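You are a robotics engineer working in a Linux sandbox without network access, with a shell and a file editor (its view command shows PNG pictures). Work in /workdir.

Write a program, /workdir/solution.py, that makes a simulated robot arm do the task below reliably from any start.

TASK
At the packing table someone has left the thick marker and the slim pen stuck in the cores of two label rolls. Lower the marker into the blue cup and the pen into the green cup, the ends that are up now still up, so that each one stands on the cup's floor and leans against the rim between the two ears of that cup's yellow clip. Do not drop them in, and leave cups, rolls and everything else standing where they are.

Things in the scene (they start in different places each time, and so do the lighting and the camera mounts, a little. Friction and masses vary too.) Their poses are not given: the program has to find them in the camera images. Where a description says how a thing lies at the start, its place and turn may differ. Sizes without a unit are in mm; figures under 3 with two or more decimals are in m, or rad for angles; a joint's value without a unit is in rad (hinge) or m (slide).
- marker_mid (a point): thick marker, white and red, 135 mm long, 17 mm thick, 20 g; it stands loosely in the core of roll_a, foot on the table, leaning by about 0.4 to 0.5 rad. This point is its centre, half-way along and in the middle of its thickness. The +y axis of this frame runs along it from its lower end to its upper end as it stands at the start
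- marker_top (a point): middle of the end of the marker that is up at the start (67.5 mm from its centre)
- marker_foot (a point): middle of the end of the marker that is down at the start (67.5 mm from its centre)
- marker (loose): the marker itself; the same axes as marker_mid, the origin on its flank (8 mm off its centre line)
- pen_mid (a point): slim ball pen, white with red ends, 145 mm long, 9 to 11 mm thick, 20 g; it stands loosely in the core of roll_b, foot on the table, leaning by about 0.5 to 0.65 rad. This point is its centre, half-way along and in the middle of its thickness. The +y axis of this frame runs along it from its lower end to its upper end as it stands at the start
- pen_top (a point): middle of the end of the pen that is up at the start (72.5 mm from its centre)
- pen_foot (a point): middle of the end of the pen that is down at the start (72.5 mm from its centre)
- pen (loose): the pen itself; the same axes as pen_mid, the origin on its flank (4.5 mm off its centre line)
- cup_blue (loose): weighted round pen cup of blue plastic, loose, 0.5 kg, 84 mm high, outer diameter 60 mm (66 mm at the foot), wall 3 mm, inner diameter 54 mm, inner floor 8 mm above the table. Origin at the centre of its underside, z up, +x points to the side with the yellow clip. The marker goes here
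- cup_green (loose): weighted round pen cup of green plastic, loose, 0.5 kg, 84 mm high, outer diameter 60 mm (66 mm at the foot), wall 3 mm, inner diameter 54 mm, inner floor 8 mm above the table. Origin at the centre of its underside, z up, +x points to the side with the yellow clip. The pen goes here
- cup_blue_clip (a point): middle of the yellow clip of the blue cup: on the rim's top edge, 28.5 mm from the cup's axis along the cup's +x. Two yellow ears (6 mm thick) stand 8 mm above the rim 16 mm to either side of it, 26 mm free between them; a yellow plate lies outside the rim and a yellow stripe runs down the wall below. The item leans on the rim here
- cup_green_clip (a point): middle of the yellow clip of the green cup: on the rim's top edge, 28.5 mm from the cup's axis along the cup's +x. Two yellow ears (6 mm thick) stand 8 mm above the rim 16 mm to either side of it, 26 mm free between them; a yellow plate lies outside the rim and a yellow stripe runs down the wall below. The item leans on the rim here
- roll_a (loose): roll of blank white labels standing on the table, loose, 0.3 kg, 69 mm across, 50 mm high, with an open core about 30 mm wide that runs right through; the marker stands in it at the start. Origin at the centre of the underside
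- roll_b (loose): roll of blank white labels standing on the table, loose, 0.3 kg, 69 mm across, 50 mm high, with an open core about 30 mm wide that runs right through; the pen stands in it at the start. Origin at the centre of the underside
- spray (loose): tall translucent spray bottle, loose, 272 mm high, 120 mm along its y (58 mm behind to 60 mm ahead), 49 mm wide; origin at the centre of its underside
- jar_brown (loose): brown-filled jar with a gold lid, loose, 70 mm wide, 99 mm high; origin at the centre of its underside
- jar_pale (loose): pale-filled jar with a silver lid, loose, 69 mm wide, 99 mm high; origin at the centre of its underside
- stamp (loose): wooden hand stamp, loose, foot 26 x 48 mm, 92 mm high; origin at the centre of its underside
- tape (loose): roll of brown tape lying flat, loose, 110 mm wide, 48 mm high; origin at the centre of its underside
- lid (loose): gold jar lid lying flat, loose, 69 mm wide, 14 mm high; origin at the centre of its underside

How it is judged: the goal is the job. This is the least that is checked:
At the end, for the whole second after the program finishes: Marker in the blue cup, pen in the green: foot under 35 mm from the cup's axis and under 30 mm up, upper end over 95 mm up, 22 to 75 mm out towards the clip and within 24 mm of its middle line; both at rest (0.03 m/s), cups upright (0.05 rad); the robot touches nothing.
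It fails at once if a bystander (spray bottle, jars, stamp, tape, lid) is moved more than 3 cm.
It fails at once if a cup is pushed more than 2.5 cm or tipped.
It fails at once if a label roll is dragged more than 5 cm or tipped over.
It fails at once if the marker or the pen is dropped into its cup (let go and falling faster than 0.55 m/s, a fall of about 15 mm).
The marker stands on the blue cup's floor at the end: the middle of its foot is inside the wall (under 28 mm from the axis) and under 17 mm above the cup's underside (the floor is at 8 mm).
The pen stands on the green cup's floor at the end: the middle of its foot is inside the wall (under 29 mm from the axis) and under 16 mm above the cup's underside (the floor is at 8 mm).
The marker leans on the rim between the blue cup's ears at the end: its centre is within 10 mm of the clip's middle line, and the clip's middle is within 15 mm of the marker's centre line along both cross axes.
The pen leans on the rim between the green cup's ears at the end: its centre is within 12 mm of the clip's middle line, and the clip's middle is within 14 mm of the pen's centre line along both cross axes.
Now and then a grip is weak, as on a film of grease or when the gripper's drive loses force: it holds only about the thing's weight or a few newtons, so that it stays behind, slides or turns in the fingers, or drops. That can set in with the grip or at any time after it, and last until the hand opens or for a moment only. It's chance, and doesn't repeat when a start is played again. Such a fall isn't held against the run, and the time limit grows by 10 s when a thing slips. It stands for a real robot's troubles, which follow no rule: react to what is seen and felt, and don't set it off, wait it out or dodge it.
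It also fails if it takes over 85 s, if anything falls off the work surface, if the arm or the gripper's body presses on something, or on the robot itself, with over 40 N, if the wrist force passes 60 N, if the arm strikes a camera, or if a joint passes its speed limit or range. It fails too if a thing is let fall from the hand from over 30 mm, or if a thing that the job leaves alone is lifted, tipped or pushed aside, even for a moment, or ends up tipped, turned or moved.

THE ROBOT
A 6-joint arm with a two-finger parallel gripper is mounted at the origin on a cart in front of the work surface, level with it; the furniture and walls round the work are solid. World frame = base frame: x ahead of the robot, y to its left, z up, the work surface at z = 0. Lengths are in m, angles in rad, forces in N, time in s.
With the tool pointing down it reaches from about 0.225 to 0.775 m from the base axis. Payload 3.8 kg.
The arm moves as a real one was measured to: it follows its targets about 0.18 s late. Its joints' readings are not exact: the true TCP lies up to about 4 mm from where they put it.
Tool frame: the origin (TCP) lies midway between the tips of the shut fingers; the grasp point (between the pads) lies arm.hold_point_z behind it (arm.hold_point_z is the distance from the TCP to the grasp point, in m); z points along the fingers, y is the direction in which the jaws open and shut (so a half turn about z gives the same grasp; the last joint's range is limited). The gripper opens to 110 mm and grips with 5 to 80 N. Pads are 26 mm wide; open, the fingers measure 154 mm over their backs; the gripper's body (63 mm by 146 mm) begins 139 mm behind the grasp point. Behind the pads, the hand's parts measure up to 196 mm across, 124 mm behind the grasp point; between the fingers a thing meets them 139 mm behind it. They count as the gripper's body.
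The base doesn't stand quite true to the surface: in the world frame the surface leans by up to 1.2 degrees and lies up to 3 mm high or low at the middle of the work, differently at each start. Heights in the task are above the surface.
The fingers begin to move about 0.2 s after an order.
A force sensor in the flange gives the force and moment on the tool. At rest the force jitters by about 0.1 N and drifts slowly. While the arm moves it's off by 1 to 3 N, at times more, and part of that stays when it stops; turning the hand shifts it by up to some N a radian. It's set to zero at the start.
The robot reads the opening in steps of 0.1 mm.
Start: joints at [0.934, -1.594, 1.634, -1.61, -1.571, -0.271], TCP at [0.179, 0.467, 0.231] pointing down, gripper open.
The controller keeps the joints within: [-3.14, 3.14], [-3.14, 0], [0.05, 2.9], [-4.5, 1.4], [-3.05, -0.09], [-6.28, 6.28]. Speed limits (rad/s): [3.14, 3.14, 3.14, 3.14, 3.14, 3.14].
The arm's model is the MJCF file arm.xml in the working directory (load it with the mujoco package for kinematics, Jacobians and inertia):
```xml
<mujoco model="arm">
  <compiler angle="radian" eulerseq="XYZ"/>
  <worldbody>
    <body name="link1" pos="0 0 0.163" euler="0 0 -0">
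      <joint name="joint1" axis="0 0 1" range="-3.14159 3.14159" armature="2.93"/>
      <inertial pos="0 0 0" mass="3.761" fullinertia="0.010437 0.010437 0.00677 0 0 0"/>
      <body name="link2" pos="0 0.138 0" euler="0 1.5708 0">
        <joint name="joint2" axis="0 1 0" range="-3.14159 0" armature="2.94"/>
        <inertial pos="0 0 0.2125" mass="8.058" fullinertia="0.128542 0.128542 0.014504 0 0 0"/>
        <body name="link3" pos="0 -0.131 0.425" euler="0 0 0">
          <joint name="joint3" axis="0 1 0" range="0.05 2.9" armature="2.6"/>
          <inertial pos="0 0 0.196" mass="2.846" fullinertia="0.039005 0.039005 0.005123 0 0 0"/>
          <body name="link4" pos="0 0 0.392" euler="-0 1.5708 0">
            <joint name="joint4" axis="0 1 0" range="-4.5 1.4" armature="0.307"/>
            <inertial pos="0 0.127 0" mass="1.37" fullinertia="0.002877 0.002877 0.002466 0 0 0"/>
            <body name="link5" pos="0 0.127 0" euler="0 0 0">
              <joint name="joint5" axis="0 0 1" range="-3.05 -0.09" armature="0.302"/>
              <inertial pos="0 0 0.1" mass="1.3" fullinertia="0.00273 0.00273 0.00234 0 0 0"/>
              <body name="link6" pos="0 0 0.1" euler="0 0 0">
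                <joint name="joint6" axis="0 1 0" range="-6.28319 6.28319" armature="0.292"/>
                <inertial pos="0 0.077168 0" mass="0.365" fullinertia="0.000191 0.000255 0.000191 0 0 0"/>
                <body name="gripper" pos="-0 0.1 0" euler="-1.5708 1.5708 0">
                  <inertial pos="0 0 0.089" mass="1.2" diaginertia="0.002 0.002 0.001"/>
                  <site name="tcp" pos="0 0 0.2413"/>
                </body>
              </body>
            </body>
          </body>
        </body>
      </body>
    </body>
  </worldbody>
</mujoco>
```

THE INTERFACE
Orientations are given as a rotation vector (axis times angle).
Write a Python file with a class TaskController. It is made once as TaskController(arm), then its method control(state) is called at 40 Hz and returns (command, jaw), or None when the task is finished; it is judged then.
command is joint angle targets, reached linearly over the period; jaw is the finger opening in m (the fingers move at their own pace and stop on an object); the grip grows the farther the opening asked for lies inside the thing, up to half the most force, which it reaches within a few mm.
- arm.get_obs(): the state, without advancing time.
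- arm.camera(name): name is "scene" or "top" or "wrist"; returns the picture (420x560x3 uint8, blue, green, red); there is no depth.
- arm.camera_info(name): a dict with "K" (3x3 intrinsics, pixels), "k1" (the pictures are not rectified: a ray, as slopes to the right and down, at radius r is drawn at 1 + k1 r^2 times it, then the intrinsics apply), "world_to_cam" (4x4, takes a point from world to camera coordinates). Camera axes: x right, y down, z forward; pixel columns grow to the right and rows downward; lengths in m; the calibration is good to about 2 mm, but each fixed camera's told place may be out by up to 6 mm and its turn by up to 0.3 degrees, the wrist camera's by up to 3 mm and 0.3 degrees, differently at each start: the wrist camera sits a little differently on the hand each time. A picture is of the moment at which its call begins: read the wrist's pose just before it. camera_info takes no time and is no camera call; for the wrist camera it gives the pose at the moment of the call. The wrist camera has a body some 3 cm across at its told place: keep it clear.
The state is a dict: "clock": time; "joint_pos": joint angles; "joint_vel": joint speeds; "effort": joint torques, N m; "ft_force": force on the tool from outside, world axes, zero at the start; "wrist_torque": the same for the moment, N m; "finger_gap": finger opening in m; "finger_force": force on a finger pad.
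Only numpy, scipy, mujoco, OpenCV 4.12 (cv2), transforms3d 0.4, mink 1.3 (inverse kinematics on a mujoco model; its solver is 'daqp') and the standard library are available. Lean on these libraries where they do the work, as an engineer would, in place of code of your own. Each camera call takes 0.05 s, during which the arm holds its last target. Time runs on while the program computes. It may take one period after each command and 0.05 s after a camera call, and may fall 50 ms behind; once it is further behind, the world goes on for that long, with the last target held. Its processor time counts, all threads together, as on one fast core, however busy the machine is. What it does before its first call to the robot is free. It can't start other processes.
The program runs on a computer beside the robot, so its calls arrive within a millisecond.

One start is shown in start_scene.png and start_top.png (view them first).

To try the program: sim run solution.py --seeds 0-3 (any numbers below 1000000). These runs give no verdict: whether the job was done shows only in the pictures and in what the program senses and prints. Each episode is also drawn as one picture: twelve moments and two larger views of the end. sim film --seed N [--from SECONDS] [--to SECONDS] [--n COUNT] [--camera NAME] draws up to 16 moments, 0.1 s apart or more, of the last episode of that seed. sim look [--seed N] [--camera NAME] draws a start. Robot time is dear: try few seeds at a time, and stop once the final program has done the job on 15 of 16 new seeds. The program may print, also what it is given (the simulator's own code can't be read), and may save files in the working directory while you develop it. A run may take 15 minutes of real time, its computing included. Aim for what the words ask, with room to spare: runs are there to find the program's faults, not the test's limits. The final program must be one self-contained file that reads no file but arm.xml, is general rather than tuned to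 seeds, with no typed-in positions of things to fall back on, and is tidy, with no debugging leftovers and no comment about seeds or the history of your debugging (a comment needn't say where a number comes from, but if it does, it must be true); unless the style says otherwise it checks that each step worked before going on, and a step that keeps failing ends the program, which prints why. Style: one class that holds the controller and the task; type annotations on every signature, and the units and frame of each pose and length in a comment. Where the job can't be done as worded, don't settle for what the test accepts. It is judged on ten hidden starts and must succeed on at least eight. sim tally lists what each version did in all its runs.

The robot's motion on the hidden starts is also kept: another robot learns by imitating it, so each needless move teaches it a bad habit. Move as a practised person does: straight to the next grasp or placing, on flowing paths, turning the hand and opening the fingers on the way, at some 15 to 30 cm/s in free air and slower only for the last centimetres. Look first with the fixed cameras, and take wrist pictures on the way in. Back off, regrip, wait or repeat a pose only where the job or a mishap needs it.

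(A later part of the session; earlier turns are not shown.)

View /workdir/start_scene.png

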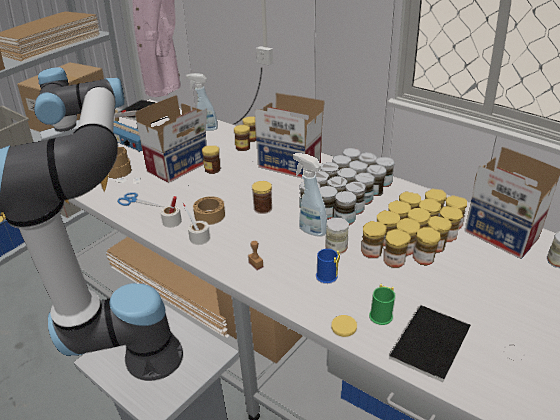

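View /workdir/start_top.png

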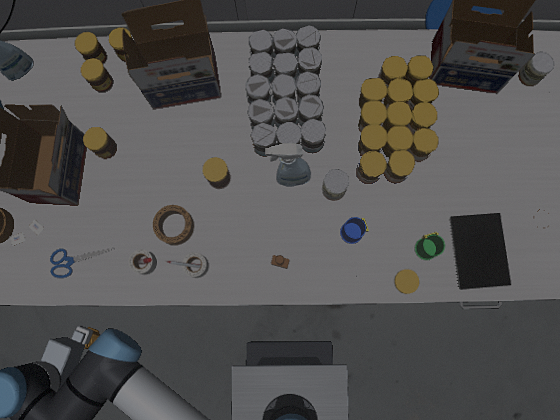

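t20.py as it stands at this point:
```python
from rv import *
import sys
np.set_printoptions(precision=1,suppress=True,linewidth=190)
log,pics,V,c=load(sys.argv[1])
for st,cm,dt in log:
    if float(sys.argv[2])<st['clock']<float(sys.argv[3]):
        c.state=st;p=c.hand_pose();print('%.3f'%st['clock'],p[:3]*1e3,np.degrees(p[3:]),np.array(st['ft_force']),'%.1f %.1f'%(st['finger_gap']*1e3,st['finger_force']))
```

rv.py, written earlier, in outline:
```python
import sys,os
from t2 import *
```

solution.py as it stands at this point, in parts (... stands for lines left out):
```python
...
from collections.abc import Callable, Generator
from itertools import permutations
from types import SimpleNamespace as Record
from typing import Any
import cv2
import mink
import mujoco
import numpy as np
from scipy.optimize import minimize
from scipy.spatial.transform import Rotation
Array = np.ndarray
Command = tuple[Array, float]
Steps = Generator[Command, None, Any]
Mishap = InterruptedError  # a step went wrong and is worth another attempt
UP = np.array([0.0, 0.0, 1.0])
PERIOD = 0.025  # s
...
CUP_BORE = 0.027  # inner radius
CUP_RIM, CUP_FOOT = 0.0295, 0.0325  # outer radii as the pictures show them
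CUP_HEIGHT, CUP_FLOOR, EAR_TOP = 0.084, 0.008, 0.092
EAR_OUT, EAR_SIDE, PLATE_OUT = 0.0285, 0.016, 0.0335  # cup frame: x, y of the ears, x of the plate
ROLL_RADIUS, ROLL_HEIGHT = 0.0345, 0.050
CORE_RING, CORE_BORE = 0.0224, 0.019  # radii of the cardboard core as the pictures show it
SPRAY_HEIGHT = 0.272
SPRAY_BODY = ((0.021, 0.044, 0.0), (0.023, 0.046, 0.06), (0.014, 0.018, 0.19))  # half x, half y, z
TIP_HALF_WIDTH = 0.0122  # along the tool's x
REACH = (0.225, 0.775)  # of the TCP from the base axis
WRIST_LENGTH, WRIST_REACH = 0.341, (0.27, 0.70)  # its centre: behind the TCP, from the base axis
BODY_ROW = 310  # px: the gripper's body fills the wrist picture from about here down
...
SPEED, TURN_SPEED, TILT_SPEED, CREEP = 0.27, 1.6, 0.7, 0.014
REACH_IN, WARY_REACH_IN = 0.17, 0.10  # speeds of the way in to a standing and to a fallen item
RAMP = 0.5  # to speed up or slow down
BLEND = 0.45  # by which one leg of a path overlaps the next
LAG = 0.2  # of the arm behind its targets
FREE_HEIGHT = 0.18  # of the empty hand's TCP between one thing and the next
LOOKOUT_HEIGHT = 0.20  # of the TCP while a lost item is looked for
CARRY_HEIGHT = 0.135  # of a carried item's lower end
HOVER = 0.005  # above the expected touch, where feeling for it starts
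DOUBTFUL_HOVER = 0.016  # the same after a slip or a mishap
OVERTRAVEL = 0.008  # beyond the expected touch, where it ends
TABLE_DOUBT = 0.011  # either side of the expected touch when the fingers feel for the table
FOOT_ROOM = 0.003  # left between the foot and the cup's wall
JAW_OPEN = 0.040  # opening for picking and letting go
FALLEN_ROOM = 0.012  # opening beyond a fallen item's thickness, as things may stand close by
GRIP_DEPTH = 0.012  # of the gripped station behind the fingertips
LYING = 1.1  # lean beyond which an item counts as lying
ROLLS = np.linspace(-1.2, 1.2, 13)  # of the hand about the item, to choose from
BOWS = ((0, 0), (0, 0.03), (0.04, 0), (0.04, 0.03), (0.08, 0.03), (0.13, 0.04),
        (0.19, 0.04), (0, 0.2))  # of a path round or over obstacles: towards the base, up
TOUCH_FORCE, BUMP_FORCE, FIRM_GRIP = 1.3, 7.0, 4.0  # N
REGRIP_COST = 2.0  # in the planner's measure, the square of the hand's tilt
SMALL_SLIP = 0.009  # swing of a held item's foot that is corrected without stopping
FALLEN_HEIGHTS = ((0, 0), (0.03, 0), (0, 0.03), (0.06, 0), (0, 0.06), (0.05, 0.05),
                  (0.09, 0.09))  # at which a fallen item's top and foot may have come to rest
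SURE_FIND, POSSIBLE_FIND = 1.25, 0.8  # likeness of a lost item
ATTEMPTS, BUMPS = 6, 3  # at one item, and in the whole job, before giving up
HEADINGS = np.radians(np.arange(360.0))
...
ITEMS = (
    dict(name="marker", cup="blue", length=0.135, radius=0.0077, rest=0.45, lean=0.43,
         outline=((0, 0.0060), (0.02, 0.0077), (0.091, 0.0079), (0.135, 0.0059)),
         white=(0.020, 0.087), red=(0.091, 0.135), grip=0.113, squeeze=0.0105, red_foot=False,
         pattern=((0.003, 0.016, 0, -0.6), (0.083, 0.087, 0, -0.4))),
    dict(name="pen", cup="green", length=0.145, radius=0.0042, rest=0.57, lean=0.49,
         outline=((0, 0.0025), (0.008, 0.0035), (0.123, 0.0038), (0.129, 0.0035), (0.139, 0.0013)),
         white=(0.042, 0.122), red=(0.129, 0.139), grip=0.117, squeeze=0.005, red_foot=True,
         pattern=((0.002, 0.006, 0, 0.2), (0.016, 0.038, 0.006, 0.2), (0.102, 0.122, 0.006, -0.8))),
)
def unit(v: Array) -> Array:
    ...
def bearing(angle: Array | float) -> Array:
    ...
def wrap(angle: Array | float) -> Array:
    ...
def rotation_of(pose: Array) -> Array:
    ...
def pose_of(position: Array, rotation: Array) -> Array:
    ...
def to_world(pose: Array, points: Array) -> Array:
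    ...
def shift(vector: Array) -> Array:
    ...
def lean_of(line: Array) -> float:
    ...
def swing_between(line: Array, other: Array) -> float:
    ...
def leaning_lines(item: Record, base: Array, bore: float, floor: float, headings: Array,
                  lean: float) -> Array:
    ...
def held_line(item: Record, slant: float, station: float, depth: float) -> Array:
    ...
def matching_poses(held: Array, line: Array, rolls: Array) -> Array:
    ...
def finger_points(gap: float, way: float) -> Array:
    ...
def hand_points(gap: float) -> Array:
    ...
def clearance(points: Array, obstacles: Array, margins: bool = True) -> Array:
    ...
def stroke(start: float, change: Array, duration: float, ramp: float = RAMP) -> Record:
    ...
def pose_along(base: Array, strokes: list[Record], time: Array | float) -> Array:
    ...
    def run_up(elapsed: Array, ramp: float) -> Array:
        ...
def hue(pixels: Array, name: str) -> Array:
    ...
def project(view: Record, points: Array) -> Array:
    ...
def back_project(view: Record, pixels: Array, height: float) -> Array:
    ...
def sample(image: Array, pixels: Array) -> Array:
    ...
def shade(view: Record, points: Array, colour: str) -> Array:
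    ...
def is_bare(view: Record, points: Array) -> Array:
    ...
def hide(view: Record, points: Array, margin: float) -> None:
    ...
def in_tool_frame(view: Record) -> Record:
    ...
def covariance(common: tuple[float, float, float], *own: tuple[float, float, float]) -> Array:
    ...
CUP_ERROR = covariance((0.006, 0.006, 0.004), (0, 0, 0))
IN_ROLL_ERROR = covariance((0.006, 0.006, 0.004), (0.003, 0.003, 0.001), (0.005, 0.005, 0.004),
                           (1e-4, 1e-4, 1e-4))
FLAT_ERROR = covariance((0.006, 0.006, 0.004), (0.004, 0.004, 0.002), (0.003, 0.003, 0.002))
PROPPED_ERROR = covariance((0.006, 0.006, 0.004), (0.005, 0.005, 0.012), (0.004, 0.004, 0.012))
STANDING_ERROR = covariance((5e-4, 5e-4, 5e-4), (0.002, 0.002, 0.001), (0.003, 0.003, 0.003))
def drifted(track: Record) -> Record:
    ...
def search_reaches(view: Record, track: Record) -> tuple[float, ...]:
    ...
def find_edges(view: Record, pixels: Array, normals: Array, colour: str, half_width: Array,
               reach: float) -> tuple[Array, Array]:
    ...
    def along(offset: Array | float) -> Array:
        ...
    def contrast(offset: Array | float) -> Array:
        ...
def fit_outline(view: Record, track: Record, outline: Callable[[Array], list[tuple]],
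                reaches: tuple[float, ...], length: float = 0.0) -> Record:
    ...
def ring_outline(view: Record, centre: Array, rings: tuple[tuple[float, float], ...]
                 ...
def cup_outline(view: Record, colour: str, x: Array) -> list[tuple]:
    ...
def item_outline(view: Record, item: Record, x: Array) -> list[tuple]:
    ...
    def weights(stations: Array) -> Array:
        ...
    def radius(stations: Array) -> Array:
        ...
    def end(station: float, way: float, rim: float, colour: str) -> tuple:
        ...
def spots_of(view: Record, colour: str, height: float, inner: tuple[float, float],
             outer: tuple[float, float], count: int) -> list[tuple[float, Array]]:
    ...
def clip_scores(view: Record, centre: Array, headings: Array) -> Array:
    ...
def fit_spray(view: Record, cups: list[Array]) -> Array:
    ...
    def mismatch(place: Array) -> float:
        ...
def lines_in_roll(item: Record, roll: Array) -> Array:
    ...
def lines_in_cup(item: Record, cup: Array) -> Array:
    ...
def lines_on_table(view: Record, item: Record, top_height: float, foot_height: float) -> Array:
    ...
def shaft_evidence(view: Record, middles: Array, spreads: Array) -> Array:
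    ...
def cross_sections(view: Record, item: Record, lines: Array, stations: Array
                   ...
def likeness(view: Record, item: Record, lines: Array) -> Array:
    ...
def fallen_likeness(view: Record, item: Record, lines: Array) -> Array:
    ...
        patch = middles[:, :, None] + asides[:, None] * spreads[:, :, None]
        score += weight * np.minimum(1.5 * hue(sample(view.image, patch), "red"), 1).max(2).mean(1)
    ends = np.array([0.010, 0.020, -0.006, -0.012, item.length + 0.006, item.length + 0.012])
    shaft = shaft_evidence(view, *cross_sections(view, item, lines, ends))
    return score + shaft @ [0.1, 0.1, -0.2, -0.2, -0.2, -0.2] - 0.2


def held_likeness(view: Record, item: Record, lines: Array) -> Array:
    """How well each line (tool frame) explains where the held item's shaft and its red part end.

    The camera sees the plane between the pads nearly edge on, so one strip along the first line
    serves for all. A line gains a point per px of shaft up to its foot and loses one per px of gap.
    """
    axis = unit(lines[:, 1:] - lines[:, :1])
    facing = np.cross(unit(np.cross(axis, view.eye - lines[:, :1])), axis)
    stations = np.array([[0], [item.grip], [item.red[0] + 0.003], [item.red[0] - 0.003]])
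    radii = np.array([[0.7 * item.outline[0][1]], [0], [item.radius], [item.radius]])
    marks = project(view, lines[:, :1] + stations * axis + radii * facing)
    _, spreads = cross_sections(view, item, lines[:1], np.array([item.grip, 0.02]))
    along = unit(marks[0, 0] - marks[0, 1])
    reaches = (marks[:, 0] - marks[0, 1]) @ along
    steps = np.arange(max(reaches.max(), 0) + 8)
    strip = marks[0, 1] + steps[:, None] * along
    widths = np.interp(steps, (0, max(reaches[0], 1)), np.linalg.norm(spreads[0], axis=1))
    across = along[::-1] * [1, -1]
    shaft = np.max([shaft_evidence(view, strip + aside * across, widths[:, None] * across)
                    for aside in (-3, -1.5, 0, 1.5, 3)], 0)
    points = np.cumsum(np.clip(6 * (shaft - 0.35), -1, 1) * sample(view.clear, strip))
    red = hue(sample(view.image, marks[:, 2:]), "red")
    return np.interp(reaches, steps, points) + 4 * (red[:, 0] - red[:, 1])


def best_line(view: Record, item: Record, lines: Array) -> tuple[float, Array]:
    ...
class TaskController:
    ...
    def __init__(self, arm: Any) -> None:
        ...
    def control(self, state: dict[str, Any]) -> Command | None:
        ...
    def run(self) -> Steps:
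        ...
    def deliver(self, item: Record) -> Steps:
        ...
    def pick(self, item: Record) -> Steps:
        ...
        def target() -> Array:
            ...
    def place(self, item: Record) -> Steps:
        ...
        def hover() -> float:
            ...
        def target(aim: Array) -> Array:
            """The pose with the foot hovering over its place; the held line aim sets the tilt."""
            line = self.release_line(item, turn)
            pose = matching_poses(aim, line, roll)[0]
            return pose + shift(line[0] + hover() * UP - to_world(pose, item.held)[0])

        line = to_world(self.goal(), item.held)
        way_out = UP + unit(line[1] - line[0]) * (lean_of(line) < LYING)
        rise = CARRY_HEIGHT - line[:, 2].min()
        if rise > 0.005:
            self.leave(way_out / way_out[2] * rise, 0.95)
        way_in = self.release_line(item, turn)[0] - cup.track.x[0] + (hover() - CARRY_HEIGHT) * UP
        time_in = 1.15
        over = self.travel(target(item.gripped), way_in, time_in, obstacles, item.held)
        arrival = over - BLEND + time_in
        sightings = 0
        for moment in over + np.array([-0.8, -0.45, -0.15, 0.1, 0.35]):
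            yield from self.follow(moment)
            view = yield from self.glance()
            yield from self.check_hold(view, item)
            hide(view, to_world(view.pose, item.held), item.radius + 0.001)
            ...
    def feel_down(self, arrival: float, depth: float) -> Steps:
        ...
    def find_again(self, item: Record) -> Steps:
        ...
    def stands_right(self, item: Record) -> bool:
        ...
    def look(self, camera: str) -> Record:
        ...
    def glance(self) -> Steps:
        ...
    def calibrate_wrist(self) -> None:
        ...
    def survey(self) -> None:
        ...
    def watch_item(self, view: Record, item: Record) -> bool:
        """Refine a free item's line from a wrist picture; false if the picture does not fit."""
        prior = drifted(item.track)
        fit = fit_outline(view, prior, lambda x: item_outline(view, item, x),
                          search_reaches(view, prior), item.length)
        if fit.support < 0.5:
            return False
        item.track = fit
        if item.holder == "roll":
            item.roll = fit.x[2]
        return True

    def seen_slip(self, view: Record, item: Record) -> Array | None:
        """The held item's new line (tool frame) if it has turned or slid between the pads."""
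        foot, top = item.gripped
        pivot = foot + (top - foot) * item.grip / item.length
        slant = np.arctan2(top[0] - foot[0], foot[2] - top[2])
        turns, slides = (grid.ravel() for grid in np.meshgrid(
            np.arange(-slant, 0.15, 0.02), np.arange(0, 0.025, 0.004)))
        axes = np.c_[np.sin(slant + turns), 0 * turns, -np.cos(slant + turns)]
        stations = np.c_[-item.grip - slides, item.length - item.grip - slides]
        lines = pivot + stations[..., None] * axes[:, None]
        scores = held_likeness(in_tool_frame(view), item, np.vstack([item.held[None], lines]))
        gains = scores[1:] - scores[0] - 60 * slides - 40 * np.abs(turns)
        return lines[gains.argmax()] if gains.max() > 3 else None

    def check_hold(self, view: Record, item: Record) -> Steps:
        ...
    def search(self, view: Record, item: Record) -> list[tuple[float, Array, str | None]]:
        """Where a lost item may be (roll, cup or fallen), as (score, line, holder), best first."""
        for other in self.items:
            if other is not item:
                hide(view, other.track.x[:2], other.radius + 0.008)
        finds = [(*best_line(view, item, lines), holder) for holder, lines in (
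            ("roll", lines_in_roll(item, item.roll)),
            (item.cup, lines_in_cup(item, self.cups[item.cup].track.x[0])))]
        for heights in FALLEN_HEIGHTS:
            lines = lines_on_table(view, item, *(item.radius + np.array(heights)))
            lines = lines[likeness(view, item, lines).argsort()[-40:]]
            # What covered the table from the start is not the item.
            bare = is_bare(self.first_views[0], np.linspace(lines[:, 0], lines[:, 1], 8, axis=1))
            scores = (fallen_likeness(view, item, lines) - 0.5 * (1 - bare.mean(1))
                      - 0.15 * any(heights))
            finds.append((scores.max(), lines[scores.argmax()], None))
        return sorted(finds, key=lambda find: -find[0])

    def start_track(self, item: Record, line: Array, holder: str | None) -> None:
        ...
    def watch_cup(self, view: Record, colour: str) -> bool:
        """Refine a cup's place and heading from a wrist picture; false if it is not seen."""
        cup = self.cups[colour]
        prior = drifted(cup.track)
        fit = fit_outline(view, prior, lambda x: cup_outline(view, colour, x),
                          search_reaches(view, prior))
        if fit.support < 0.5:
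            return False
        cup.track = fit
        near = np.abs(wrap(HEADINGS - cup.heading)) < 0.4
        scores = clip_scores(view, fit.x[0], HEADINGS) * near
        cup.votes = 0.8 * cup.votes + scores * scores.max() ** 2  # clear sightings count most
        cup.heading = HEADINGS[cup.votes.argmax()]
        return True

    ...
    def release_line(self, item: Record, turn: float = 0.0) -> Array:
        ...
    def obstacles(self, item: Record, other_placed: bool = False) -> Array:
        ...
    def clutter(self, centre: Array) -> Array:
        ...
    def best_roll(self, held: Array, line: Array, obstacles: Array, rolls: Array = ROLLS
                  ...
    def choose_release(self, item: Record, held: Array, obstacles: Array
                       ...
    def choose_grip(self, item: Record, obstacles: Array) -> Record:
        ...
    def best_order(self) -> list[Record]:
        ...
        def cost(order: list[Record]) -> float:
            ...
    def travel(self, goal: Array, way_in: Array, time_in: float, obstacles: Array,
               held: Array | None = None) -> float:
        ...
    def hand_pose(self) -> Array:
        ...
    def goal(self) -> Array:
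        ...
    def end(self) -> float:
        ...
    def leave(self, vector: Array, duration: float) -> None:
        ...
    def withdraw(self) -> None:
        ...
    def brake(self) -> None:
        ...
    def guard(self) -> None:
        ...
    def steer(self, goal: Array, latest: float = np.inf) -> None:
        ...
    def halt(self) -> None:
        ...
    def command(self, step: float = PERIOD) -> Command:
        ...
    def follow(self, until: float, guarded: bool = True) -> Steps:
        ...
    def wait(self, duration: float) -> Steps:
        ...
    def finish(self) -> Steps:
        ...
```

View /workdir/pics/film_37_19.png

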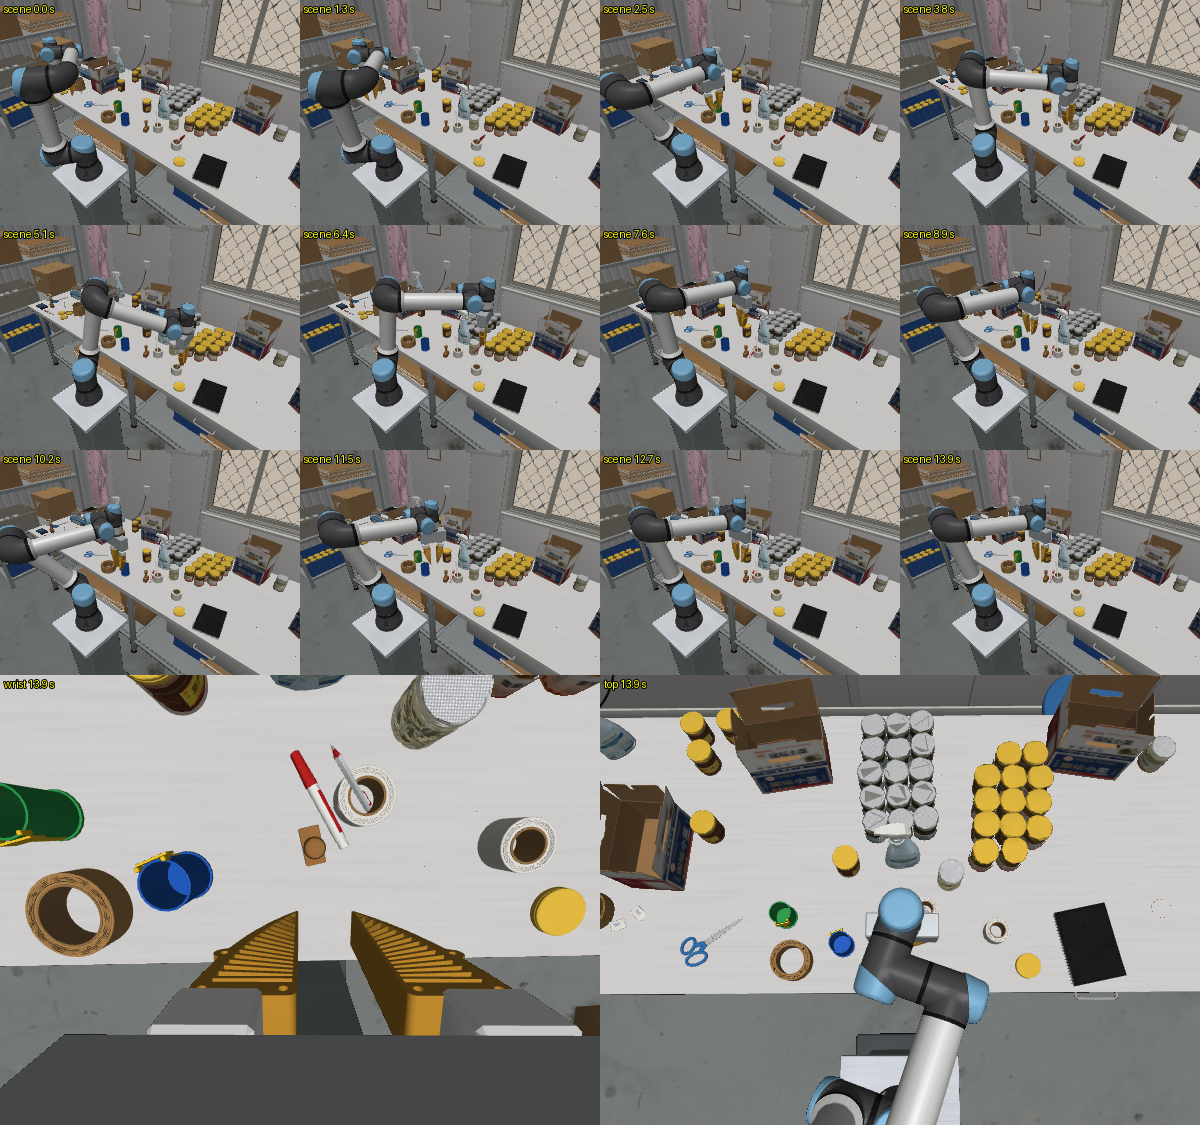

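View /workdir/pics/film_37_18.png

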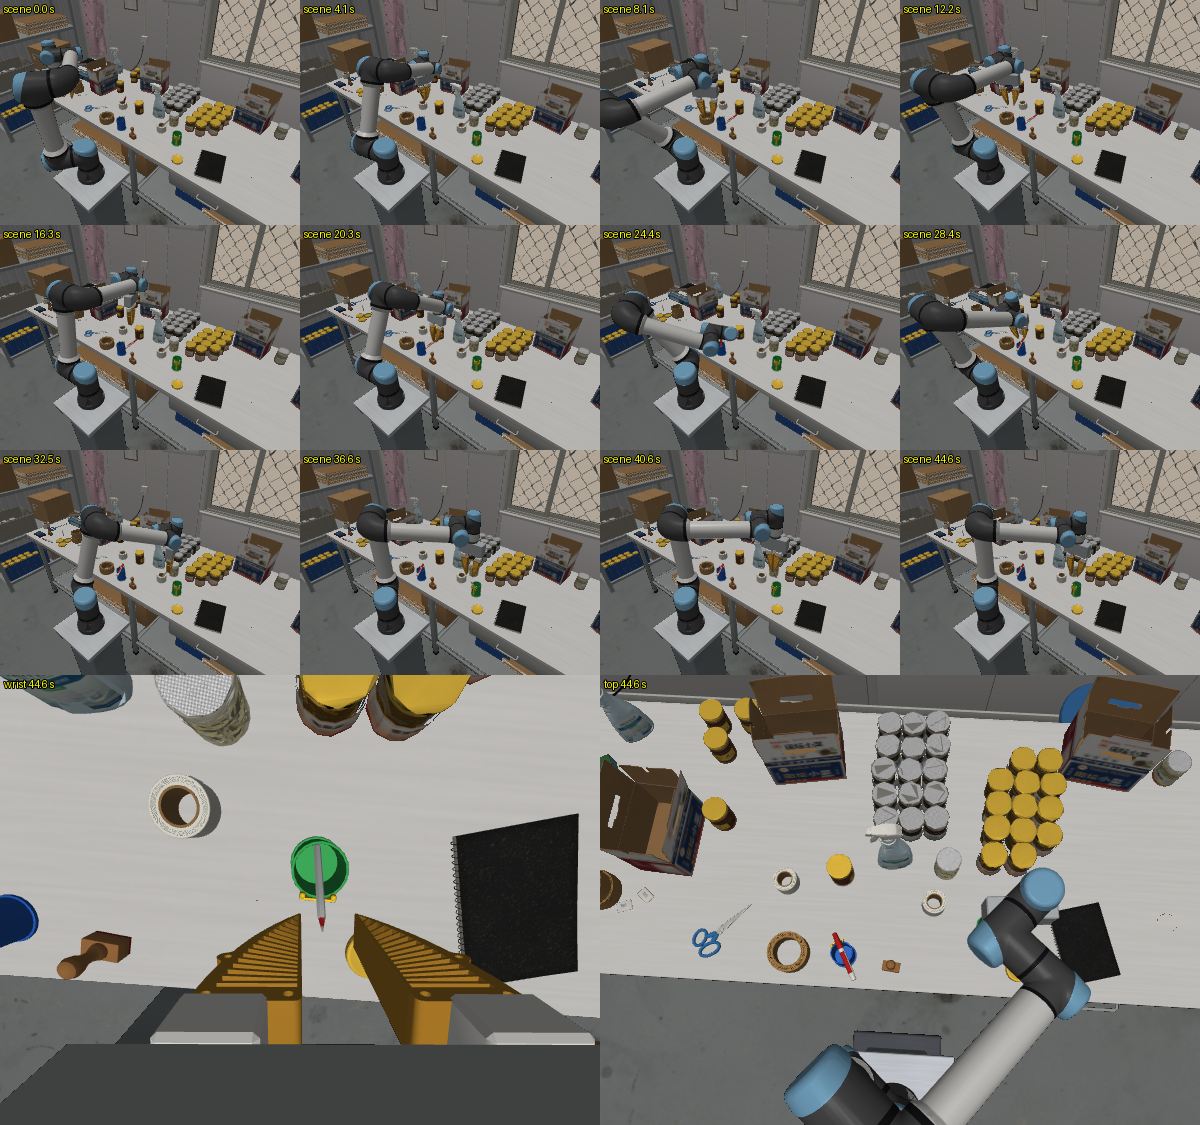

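```bash
cd /workdir && Y=190 S=110 python rv.py d/run_0.249_-0.011.pk 18 30; python t20.py d/run_0.249_-0.011.pk 26 28.8 | awk 'NR%4==0'
```

View /workdir/pics/A.png

```text
18.68 marker tcp [576.3 179.9  28.8] [461.5 177.1  12.8 596.5 180.1  13.8] 1.0
22.48 marker tcp [500.3 184.2 190.6] held [-111.8   -0.    11.8   21.7    0.    -8.3] 0 cup [405.2 162.4   0.3] 0.51 30.0
22.83 marker tcp [472.4 187.  213.6] held [-111.8   -0.    11.8   21.7    0.    -8.3] 0 cup [404.2 162.4  -0.1] 0.92 30.0
23.13 marker tcp [452.1 188.9 225. ] held [-111.8   -0.    11.8   21.7    0.    -8.3] 0 cup [403.7 162.8  -0.3] 0.91 30.0
23.38 marker tcp [443.4 186.6 200. ] held [-111.8   -0.    11.8   21.7    0.    -8.3] 0 cup [403.9 163.   -0.6] 0.85 30.0
23.63 marker tcp [436.9 183.5 156.4] held [-111.8   -0.    11.8   21.7    0.    -8.3] 0 cup [403.9 163.   -0.6] 0.85 30.0
23.78 marker tcp [433.7 181.9 133.6] held [-76.2   0.   78.5  14.8   0.  -21.2] 0 cup [403.9 163.   -0.6] 0.85 30.0
24.33 marker tcp [430.3 175.3 144.3] held [-76.2   0.   78.5  14.8   0.  -21.2] 0 cup [405.7 163.    1.2] 0.79 30.0
24.68 marker tcp [426.  159.  220.1] held [-76.2   0.   78.5  14.8   0.  -21.2] 0 cup [404.6 162.4   0.8] 0.57 30.0
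24.98 marker tcp [408.3 137.7 234.4] held [-76.2   0.   78.5  14.8   0.  -21.2] 0 cup [404.2 161.1   0.6] 0.59 30.0
25.23 marker tcp [397.1 127.9 208.5] held [-76.2   0.   78.5  14.8   0.  -21.2] 0 cup [404.5 160.6   0.4] 0.73 30.0
25.48 marker tcp [390.3 122.8 168.6] held [-76.2   0.   78.5  14.8   0.  -21.2] 0 cup [404.8 160.5   0.3] 0.76 30.0
28.66 marker tcp [423.6 171.2 142.6] [384.4 155.6  10.6 437.9 172.4 133.4] 0.5
29.36 pen tcp [411.6 164.3 185.7] [ 556.4  -61.7    1.3  584.5 -134.8  123.4  562.5  -77.5    0. ] 0
26.083 [388.5 123.5 130.4] [ 44.5  46.1 -30.9] [ 6.4 -2.2  0.1] 11.2 40.0
26.183 [391.1 127.1 129.1] [ 43.5  43.4 -29.6] [ 6.5 -2.9  0.4] 11.2 40.0
26.283 [394.3 131.5 128.1] [ 42.3  40.2 -28.1] [ 6.1 -2.2  0.9] 11.2 40.0
26.383 [397.7 136.3 127.3] [ 41.1  36.9 -26.6] [ 7.1 -3.4  0.9] 11.2 40.0
26.483 [401.3 141.1 126.7] [ 39.8  33.4 -25.1] [ 6.5 -2.5 -0.6] 11.2 40.0
26.583 [405.  146.  126.3] [ 38.4  29.9 -23.6] [ 5.5 -3.6 -0.5] 11.2 40.0
26.683 [409.  150.7 126. ] [ 37.   26.4 -22.2] [ 6.3 -4.1 -0.6] 11.2 40.0
26.783 [413.  155.5 125.7] [ 35.6  23.  -20.7] [ 6.5 -4.1 -0.4] 11.2 40.0
26.883 [417.2 160.3 125.4] [ 34.2  19.5 -19.3] [ 6.7 -4.1 -0.3] 11.2 40.0
26.983 [421.4 165.  125.1] [ 32.9  16.1 -18. ] [ 6.2 -3.2 -0.8] 11.2 40.0
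27.083 [425.1 169.2 124.9] [ 31.7  13.2 -16.9] [ 5.6 -3.7  0.1] 11.2 40.0
27.183 [428.  172.4 124.8] [ 30.9  11.1 -16.1] [ 5.6 -4.5 -0.8] 11.2 40.0
27.283 [429.7 174.4 124.3] [ 30.4   9.8 -15.7] [ 5.2 -4.7 -0.1] 11.2 40.0
27.383 [430.4 175.2 123.2] [ 30.2   9.2 -15.5] [ 6.3 -4.3 -0.1] 11.2 40.0
27.483 [430.7 175.4 121.9] [ 30.1   9.  -15.4] [ 5.8 -4.6 -0. ] 11.2 40.0
27.583 [430.8 175.5 120.6] [ 30.    8.9 -15.4] [ 6.3 -4.6  0. ] 11.2 40.0
27.683 [430.8 175.5 119.2] [ 30.    8.9 -15.4] [ 5.9 -4.5 -0.3] 11.2 40.0
27.783 [430.9 175.5 117.8] [ 30.    8.9 -15.4] [ 5.8 -4.6  0.2] 11.2 40.0
27.883 [430.9 175.5 116.4] [ 30.    8.9 -15.4] [ 6.1 -4.4  1.1] 11.2 40.0
27.983 [430.9 175.5 115.1] [ 30.    8.9 -15.4] [ 5.8 -4.2  2.1] 11.2 40.0
28.083 [430.9 175.5 115.1] [ 30.    8.9 -15.4] [ 4.8 -4.5  1.6] 11.2 40.0
28.183 [430.9 175.5 115.5] [ 30.    8.9 -15.4] [ 5.7 -4.3  0.3] 20.4 0.0
28.283 [430.9 175.5 115.7] [ 30.    8.9 -15.4] [ 6.1 -4.4  0.2] 37.5 0.0
28.383 [430.5 175.3 116.9] [ 30.    8.9 -15.4] [ 6.  -4.3 -0.7] 39.7 0.0
28.483 [429.  174.5 121.8] [ 30.    8.9 -15.3] [ 6.2 -4.9 -1.6] 40.0 0.0
28.583 [426.3 172.9 132. ] [ 30.    8.9 -15.3] [ 6.1 -3.5 -1. ] 40.0 0.0
28.733 [420.6 169.3 154.2] [ 30.    8.9 -15.4] [ 5.8 -4.5  1.5] 40.0 0.0
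```

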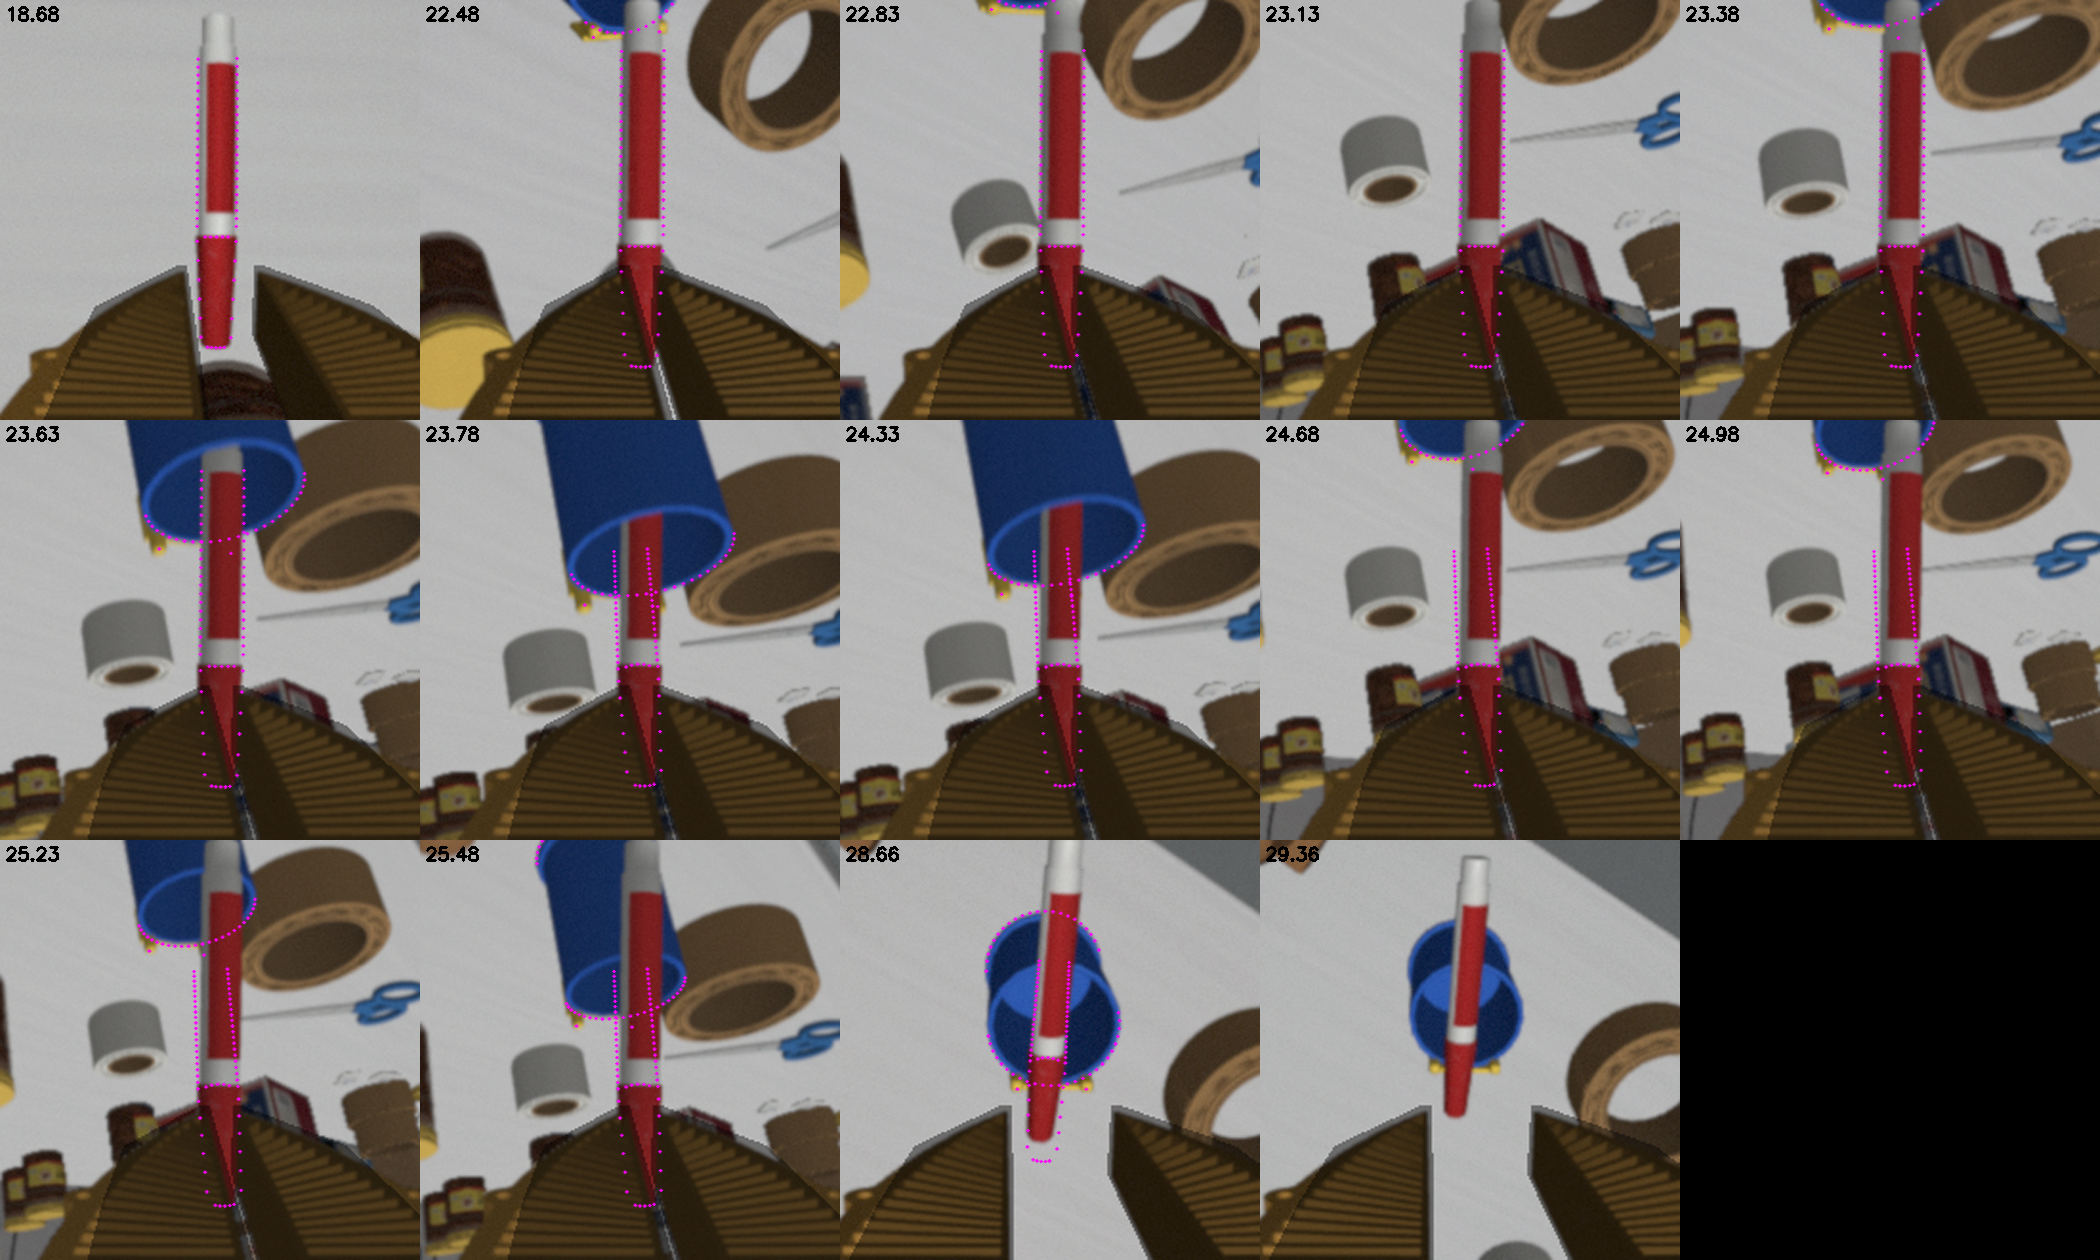

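```bash
cd /workdir && cat > e.py <<'EOF'
exec(open('ed.py').read())
rep("""            yield from self.check_hold(view, item)
""","""            if to_world(view.pose, item.held)[0, 2] > EAR_TOP:  # lower, the cup may hide the foot
                yield from self.check_hold(view, item)
""")
rep("""        scores = held_likeness(in_tool_frame(view), item, np.vstack([item.held[None], lines]))
""","""        scores = np.max([held_likeness(in_tool_frame(view), item, guide, np.array([item.held, *lines]))
                         for guide in (item.gripped, item.held)], 0)
""")
rep("""        scores = np.max([held_likeness(in_tool_frame(view), item, guide, np.array([item.held, *lines]))
                         for guide in (item.gripped, item.held)], 0)
""","""        view, rivals = in_tool_frame(view), np.vstack([item.held[None], lines])
        scores = np.maximum(held_likeness(view, item, rivals, item.held),
                            held_likeness(view, item, rivals, item.gripped))
""")
rep("def held_likeness(view: Record, item: Record, lines: Array) -> Array:","def held_likeness(view: Record, item: Record, lines: Array, guide: Array) -> Array:")
rep("""so one strip along the first line
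    serves for all. A line gains a point per px of shaft up to its foot and loses one per px of gap.
    \"\"\"
""","""so one strip along a guide line
    serves for all. A line gains a point per px of shaft up to its foot and loses one per px of gap.
    \"\"\"
    lines = np.vstack([guide[None], lines])
""")
rep("return np.interp(reaches, steps, points) + 4 * (red[:, 0] - red[:, 1])","return (np.interp(reaches, steps, points) + 4 * (red[:, 0] - red[:, 1]))[1:]")
rep("""        if fit.support < 0.5:
            return False
        item.track = fit
""","""        if fit.support < 0.5 or (item.holder == item.cup and self.covers_rim(view, item, fit.x)):
            return False
        item.track = fit
""")
rep("""    def seen_slip(""","""    def covers_rim(self, view: Record, item: Record, line: Array) -> bool:
        \"\"\"Whether the rim is hidden over the foot of a line, as by an item lying across the cup.\"\"\"
        cup = self.cups[item.cup].track.x[0]
        out = unit((line[1] - line[0]) * [1, 1, 0])
        beside = np.cross(UP, out)
        middle = cup + CUP_HEIGHT * UP + ((line[0] - cup) @ beside) * beside
        rim = middle - np.linspace(CUP_BORE - 0.002, CUP_RIM, 4)[:, None] * out
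        return bool(shade(view, rim, item.cup).max() < 0.3)

    def seen_slip(""")
rep("""        for heights in FALLEN_HEIGHTS:
""","""        if self.covers_rim(view, item, finds[1][1]):
            del finds[1]
        for heights in FALLEN_HEIGHTS:
""")
save()
EOF
python e.py; awk 'length>100{print FILENAME":"FNR": "length}' solution.py; cat > t21.py <<'EOF'
from rv import *
import glob,copy
np.set_printoptions(precision=1,suppress=True,linewidth=190)
for f in sorted(glob.glob('d/run*'),key=os.path.getmtime):
  log,pics,V,c=load(f);print(f)
  prev=None
  for p,v in zip(pics,V):
    if p['name']!='wrist' or 'k' not in p: continue
    c.cups=p['cups'];c.state=p['obs']
    it=p['items'][p['k']]
    if p['obs']['finger_force']>1 and it.holder is None and hasattr(it,'gripped'):
        for k,val in ITEMS[p['k']].items(): setattr(it,k,val)
        t=time.process_time();r=c.seen_slip(v,it)
        z=to_world(v.pose,it.held)[0,2]
        if r is not None: print('   slip %.2f'%p['obs']['clock'],it.name,(r-it.gripped)[0]*1e3,'z %.0f'%(z*1e3),'ms %.0f'%((time.process_time()-t)*1e3))
    for k,it in enumerate(p['items']):
        if it.holder==it.cup and (prev is None or prev[k].holder!=it.cup or not np.allclose(prev[k].track.x[:2],it.track.x[:2])):
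            print('  %.2f'%p['obs']['clock'],it.name,'covers',c.covers_rim(v,it,it.track.x))
    prev=p['items']
EOF
python t21.py
```

```text
d/run_0.318_-0.017.pk
   slip 4.38 marker [-11.    0.   -5.8] z 129 ms 4
  6.92 marker covers False
  14.63 pen covers False
d/run_0.264_0.011.pk
  9.42 pen covers False
  17.96 marker covers False
d/run_0.309_-0.009.pk
  8.53 marker covers False
  15.40 pen covers False
d/run_0.268_0.013.pk
  9.68 pen covers False
  17.43 marker covers False
d/run_0.264_0.012.pk
  7.35 marker covers False
  15.20 pen covers False
d/run_0.276_-0.032.pk
  8.04 marker covers False
  15.22 pen covers False
d/run_0.292_-0.008.pk
d/run_0.278_0.011.pk
  7.08 pen covers False
  19.46 marker covers False
d/run_0.266_-0.018.pk
d/run_0.249_-0.011.pk
   slip 23.63 marker [10.1  0.  32.5] z 56 ms 5
   slip 24.68 marker [ 2.3  0.  11.3] z 115 ms 5
   slip 24.98 marker [1.3 0.  6.9] z 130 ms 5
   slip 25.23 marker [1.8 0.  9.1] z 104 ms 5
   slip 25.48 marker [ 3.5  0.  15.6] z 64 ms 5
  28.66 marker covers True
  29.36 marker covers True
  37.33 pen covers False
  37.89 pen covers False
  38.19 pen covers False
  38.42 pen covers False
  38.67 pen covers False
  42.77 pen covers False
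```

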